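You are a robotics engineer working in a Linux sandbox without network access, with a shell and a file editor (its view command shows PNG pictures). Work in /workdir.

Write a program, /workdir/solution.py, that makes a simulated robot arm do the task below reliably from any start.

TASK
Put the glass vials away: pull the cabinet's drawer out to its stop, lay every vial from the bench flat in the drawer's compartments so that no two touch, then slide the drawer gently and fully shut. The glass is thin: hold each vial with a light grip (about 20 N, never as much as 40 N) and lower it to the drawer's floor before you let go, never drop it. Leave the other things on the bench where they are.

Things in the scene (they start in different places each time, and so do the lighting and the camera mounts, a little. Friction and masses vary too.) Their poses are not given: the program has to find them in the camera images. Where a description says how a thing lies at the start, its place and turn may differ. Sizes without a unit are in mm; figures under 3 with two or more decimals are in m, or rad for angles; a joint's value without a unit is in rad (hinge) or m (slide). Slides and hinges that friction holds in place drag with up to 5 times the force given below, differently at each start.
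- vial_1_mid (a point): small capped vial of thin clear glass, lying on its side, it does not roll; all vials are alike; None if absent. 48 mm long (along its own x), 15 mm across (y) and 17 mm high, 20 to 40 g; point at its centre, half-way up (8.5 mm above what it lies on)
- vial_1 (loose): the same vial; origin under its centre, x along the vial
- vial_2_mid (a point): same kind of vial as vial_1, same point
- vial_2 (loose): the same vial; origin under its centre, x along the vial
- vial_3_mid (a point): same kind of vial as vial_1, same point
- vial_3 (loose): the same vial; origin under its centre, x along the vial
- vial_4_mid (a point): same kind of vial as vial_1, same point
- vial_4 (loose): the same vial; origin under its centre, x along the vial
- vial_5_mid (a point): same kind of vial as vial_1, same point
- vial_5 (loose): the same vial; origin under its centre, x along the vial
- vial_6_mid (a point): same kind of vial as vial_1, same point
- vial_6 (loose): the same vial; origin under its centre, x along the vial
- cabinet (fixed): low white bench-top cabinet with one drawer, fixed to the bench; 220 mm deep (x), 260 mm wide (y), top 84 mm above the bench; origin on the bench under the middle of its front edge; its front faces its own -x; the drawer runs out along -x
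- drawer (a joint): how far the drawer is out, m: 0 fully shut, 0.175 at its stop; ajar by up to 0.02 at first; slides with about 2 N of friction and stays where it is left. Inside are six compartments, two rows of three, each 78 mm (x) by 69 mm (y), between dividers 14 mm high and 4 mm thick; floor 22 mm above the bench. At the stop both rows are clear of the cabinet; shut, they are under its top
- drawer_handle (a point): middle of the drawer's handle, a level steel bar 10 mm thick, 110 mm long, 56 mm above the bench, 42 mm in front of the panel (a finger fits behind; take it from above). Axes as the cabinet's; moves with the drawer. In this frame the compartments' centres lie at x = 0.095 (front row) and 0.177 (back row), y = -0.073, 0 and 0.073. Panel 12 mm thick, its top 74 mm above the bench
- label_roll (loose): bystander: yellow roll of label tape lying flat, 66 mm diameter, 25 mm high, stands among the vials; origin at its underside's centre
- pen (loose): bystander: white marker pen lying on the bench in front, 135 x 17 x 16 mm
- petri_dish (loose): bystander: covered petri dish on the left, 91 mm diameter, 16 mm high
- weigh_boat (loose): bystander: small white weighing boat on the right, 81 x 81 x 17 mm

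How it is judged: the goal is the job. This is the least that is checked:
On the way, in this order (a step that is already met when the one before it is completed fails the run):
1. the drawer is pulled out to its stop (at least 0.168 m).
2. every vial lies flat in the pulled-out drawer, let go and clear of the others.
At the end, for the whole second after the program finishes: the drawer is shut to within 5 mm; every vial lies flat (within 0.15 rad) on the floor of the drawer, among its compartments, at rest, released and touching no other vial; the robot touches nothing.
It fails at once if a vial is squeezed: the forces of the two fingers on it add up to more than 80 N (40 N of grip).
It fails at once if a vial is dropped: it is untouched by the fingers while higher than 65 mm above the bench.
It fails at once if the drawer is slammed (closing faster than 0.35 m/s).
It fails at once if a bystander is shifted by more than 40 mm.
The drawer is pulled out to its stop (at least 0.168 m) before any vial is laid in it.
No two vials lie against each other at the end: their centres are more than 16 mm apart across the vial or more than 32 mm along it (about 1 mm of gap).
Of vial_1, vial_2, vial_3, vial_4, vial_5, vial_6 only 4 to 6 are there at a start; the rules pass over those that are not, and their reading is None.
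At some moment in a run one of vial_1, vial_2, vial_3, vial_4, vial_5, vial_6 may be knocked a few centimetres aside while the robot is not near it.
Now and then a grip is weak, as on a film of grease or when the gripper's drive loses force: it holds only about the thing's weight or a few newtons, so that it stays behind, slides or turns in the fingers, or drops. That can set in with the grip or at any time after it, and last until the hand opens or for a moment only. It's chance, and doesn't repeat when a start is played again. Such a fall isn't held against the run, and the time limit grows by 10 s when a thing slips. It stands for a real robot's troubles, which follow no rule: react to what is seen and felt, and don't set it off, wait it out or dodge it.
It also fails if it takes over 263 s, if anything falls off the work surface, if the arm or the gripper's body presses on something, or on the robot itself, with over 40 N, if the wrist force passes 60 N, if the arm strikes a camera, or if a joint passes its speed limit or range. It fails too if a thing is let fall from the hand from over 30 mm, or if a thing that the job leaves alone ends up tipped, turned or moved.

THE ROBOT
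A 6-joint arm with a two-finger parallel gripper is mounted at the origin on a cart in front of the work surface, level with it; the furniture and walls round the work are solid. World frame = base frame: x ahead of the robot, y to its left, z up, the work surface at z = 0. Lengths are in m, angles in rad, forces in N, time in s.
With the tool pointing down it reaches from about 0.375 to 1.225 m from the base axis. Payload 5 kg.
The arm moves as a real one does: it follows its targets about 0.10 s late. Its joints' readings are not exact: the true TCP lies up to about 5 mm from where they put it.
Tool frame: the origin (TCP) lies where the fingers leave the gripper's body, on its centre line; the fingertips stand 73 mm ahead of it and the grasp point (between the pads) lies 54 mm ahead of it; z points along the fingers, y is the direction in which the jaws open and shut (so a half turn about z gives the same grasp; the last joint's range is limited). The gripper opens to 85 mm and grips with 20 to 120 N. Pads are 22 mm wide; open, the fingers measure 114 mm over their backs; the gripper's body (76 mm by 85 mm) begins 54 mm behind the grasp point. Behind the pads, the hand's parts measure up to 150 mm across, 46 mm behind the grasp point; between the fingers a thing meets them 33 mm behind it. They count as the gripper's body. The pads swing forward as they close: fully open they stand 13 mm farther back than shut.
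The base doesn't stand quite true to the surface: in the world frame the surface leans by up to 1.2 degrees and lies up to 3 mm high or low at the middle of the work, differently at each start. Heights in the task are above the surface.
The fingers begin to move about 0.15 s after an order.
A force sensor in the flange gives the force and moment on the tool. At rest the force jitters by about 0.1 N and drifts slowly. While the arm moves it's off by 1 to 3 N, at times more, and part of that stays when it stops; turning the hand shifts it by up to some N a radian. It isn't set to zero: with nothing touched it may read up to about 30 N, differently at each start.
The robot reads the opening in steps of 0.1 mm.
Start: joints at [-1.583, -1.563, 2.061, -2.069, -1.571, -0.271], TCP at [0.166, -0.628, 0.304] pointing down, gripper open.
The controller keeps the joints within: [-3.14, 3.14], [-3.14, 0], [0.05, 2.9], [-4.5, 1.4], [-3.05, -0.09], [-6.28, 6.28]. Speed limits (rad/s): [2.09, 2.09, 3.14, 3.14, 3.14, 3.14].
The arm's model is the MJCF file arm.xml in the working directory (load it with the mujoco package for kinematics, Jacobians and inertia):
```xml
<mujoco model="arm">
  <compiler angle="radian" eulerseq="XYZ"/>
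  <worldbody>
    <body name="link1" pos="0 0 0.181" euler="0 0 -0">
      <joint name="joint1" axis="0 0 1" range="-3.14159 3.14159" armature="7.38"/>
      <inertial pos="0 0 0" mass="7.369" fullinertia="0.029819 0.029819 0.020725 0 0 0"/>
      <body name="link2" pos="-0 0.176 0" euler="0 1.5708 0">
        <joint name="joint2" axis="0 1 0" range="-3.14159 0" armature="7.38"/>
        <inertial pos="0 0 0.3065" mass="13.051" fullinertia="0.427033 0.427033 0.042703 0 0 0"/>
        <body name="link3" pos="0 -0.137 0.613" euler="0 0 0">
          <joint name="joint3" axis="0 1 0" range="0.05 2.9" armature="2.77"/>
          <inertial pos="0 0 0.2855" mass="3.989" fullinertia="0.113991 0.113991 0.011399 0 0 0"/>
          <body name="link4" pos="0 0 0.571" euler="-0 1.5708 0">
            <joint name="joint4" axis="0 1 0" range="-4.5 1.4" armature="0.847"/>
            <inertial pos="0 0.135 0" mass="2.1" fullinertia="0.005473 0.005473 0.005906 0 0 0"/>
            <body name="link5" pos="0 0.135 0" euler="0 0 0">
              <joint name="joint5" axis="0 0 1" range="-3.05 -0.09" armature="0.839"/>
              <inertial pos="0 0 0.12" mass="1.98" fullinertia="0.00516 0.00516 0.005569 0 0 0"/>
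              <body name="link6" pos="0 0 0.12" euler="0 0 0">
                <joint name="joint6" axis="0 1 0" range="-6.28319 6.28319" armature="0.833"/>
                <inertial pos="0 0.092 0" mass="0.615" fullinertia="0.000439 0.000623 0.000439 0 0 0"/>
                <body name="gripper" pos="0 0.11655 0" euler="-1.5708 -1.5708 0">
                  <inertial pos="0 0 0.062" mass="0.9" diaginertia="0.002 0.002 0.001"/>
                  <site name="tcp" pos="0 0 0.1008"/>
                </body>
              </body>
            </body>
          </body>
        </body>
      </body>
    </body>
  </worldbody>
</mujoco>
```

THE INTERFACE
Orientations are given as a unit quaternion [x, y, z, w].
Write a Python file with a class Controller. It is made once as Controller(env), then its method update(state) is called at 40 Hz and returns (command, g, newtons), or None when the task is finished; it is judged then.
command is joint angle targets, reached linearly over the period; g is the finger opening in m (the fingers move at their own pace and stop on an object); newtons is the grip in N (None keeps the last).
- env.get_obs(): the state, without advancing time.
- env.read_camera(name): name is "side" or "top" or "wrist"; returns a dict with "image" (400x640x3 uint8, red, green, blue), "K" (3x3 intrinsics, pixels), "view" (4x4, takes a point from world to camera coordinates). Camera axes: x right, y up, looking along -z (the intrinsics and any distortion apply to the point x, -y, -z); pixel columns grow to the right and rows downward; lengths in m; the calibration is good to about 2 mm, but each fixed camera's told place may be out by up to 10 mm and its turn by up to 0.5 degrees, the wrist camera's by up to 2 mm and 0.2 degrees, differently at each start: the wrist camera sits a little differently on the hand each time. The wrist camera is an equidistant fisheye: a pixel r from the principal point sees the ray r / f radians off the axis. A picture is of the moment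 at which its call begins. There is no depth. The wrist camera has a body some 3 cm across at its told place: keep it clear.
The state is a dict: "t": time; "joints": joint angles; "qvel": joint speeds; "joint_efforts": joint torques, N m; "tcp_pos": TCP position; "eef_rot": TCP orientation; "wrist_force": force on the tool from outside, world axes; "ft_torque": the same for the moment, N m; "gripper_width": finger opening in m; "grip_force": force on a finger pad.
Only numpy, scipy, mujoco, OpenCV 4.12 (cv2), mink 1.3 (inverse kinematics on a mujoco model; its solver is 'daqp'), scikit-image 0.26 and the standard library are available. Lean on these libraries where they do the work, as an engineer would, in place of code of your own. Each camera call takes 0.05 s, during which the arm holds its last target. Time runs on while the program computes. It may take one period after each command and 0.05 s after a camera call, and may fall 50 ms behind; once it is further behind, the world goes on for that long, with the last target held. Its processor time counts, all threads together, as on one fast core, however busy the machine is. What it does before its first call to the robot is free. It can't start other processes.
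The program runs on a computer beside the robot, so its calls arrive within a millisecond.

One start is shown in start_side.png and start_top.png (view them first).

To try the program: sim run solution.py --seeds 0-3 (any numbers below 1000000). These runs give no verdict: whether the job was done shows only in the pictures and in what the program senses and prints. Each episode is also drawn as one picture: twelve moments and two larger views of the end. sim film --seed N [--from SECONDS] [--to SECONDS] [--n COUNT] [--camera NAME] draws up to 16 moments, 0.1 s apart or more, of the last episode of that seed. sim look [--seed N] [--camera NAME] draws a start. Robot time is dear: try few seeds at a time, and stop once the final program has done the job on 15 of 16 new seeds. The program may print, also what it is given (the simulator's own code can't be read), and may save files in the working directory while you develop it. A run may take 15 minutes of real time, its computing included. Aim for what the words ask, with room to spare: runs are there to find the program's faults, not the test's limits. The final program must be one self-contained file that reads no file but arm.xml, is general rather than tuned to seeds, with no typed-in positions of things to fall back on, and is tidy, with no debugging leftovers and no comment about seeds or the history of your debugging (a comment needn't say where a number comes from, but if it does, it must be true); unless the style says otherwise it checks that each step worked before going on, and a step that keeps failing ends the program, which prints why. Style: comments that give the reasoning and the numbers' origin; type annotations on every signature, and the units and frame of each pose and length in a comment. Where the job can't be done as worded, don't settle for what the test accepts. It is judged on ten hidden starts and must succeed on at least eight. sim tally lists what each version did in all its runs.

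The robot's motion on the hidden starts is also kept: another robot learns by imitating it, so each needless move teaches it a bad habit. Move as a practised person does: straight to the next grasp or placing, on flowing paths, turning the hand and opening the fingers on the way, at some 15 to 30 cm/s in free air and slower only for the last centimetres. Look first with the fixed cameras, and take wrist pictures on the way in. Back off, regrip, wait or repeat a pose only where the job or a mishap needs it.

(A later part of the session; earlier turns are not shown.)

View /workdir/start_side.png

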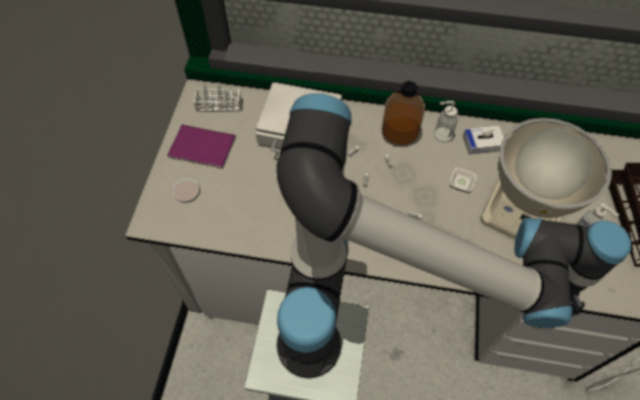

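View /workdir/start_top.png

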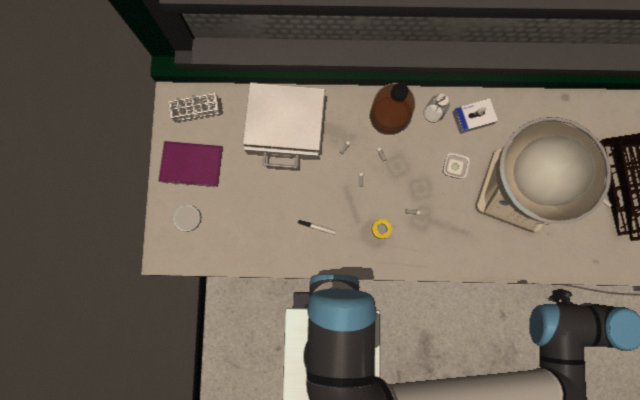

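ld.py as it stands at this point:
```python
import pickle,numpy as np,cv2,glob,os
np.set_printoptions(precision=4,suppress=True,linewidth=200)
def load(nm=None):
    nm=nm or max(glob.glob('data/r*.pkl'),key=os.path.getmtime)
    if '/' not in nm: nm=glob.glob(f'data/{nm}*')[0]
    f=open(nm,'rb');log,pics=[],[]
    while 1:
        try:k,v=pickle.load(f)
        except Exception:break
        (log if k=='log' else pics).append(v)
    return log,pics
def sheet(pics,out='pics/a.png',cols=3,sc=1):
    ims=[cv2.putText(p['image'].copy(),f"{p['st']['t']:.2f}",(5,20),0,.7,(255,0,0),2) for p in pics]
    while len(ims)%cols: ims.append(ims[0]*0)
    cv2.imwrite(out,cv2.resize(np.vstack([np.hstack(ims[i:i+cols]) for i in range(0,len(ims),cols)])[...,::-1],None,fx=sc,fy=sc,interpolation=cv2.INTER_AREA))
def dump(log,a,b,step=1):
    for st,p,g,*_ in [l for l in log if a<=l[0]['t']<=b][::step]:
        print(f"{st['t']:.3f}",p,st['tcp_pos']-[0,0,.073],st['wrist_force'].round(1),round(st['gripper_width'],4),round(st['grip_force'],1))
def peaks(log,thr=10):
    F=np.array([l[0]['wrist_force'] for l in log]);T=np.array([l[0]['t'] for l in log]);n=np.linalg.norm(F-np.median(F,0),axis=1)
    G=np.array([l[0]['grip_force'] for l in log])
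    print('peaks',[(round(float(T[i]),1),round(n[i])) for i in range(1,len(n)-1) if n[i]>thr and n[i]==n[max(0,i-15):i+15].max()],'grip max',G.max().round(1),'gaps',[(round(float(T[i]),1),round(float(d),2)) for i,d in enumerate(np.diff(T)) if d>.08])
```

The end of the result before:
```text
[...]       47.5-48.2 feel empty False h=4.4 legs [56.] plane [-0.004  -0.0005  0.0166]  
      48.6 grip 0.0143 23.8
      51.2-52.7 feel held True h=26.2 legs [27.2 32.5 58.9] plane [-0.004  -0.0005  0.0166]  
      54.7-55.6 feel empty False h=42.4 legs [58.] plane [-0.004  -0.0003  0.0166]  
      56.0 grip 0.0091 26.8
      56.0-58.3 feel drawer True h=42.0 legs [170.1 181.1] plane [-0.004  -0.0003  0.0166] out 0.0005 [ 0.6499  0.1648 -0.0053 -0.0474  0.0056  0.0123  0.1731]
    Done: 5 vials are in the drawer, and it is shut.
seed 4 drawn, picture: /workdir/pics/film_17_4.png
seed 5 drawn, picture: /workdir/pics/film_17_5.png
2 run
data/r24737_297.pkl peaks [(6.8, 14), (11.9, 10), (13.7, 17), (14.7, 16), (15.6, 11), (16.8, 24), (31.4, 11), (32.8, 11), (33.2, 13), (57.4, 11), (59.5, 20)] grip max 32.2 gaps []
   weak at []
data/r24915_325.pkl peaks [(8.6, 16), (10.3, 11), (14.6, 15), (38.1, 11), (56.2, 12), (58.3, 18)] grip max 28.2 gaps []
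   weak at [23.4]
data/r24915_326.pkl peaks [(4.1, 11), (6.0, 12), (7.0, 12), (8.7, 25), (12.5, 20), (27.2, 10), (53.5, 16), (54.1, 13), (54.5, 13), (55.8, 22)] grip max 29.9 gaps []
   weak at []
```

View /workdir/pics/film_15_110.png

```bash
cd /workdir; python - <<'E'
from ld import *
log,pics=load('r24737')
near=lambda t:min(pics,key=lambda p:abs(p['st']['t']-t))
a=[near(t) for t in (32.6,33.1,33.8,34.8,25.0,17.7)]
dump(log,31.0,31.5,2)
print([(round(l[0]['t'],2),round(l[0]['grip_force'],1)) for l in log if 27.2<l[0]['t']<31.4][::4])
log,pics=load('r24915_326')
a+=[near(t) for t in (10.6,27.4,34.5,35.0,43.6,44.1)]
sheet(a)
log,pics=load('r24915_325')
print([(round(l[0]['t'],2),round(l[0]['grip_force'],1)) for l in log if 23<l[0]['t']<28.4][::4])
E
```

View /workdir/pics/a.png

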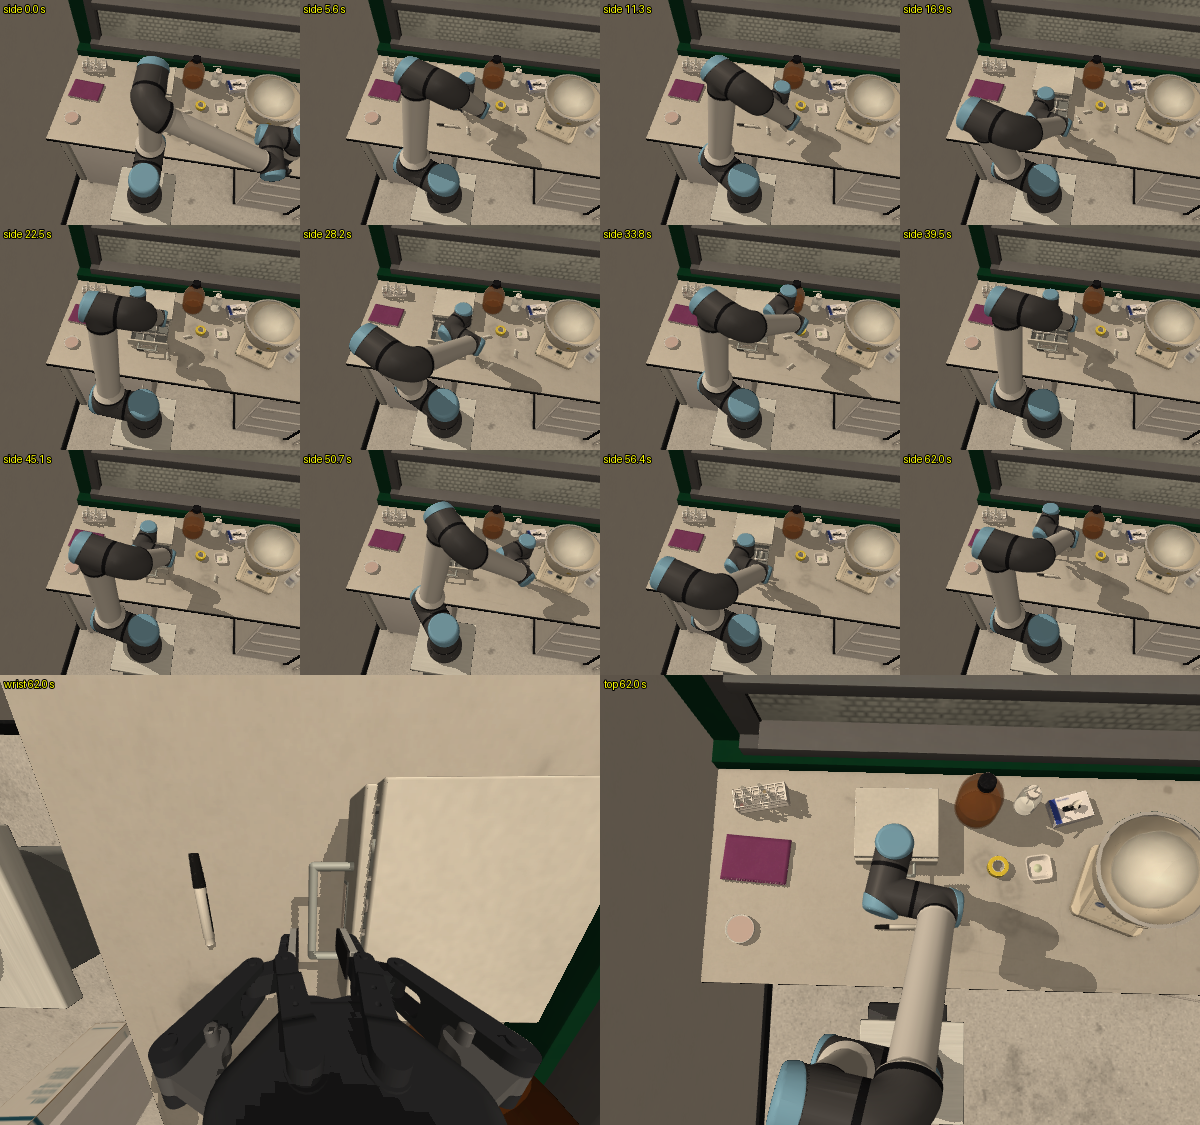

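```text
31.000 [ 0.5082  0.131   0.0235 -3.1306] [0.5084 0.131  0.0242] [-8.8  0.4  2.2] 0.0143 25.8
31.050 [ 0.5082  0.131   0.0232 -3.1306] [0.5084 0.1309 0.0239] [-9.1 -0.   2.3] 0.0143 26.0
31.100 [ 0.5082  0.131   0.023  -3.1306] [0.5084 0.1309 0.0237] [-8.6 -0.1  2.5] 0.0143 26.2
31.150 [ 0.5082  0.131   0.0227 -3.1306] [0.5084 0.131  0.0234] [-9.  -0.2  2.2] 0.0143 26.5
31.200 [ 0.5082  0.131   0.0225 -3.1306] [0.5084 0.1309 0.0232] [-9.   0.   2.4] 0.0143 26.7
31.250 [ 0.5082  0.131   0.0222 -3.1306] [0.5084 0.131  0.0229] [-9.1 -0.1  2.2] 0.0143 26.9
31.300 [ 0.5082  0.131   0.022  -3.1306] [0.5084 0.131  0.0227] [-8.9  0.1  2.6] 0.0143 27.1
31.350 [ 0.5082  0.131   0.0235 -3.1306] [0.5084 0.131  0.0225] [-10.2  -0.3   7.8] 0.0143 30.9
31.400 [ 0.5082  0.131   0.0226 -3.1306] [0.5086 0.1309 0.0225] [-8.7 -0.7  1.4] 0.0143 28.9
31.450 [ 0.5082  0.131   0.0226 -3.1306] [0.5084 0.1309 0.0227] [-9.  -0.8 -1.2] 0.0143 26.8
31.500 [ 0.5082  0.131   0.0226 -3.1306] [0.5083 0.131  0.0226] [-9.  -0.7 -1.1] 0.0143 26.9
[(27.23, 23.5), (27.32, 23.4), (27.43, 23.3), (27.52, 23.3), (27.62, 23.3), (27.73, 23.3), (27.82, 23.3), (27.93, 23.3), (28.02, 23.3), (28.12, 23.3), (28.23, 23.3), (28.32, 23.3), (28.43, 23.3), (28.52, 23.3), (28.62, 23.3), (28.73, 23.3), (28.82, 23.3), (28.93, 23.3), (29.02, 23.3), (29.12, 23.3), (29.23, 23.3), (29.32, 23.3), (29.43, 23.3), (29.52, 23.3), (29.62, 23.3), (29.73, 23.3), (29.82, 23.3), (29.93, 23.3), (30.02, 23.3), (30.12, 23.3), (30.23, 23.3), (30.32, 23.3), (30.43, 23.3), (30.52, 23.8), (30.62, 24.2), (30.73, 24.6), (30.82, 25.0), (30.93, 25.5), (31.02, 25.9), (31.12, 26.4), (31.23, 26.8), (31.32, 27.5)]
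[(23.02, 24.4), (23.12, 24.3), (23.23, 24.3), (23.32, 24.3), (23.43, 14.0), (23.52, 3.6), (23.62, 3.6), (23.73, 3.4), (23.82, 3.4), (23.93, 3.4), (24.02, 3.4), (24.12, 3.4), (24.23, 3.4), (24.32, 3.4), (24.43, 3.4), (24.52, 3.4), (24.62, 3.4), (24.73, 3.4), (24.82, 3.4), (24.93, 3.4), (25.02, 3.4), (25.12, 3.4), (25.23, 3.4), (25.32, 3.4), (25.43, 3.4), (25.52, 3.4), (25.62, 3.4), (25.73, 3.4), (25.82, 3.2), (25.93, 26.7), (26.02, 26.7), (26.12, 26.7), (26.23, 26.7), (26.32, 26.7), (26.43, 26.7), (26.52, 26.7), (26.62, 26.7), (26.73, 26.7), (26.82, 26.7), (26.93, 26.7), (27.02, 26.7), (27.12, 26.7), (27.23, 26.7), (27.32, 26.7), (27.43, 26.7), (27.52, 26.7), (27.62, 26.7), (27.73, 26.7), (27.82, 26.7), (27.93, 26.7), (28.02, 26.7), (28.12, 26.7), (28.23, 26.7), (28.32, 26.7)]
```

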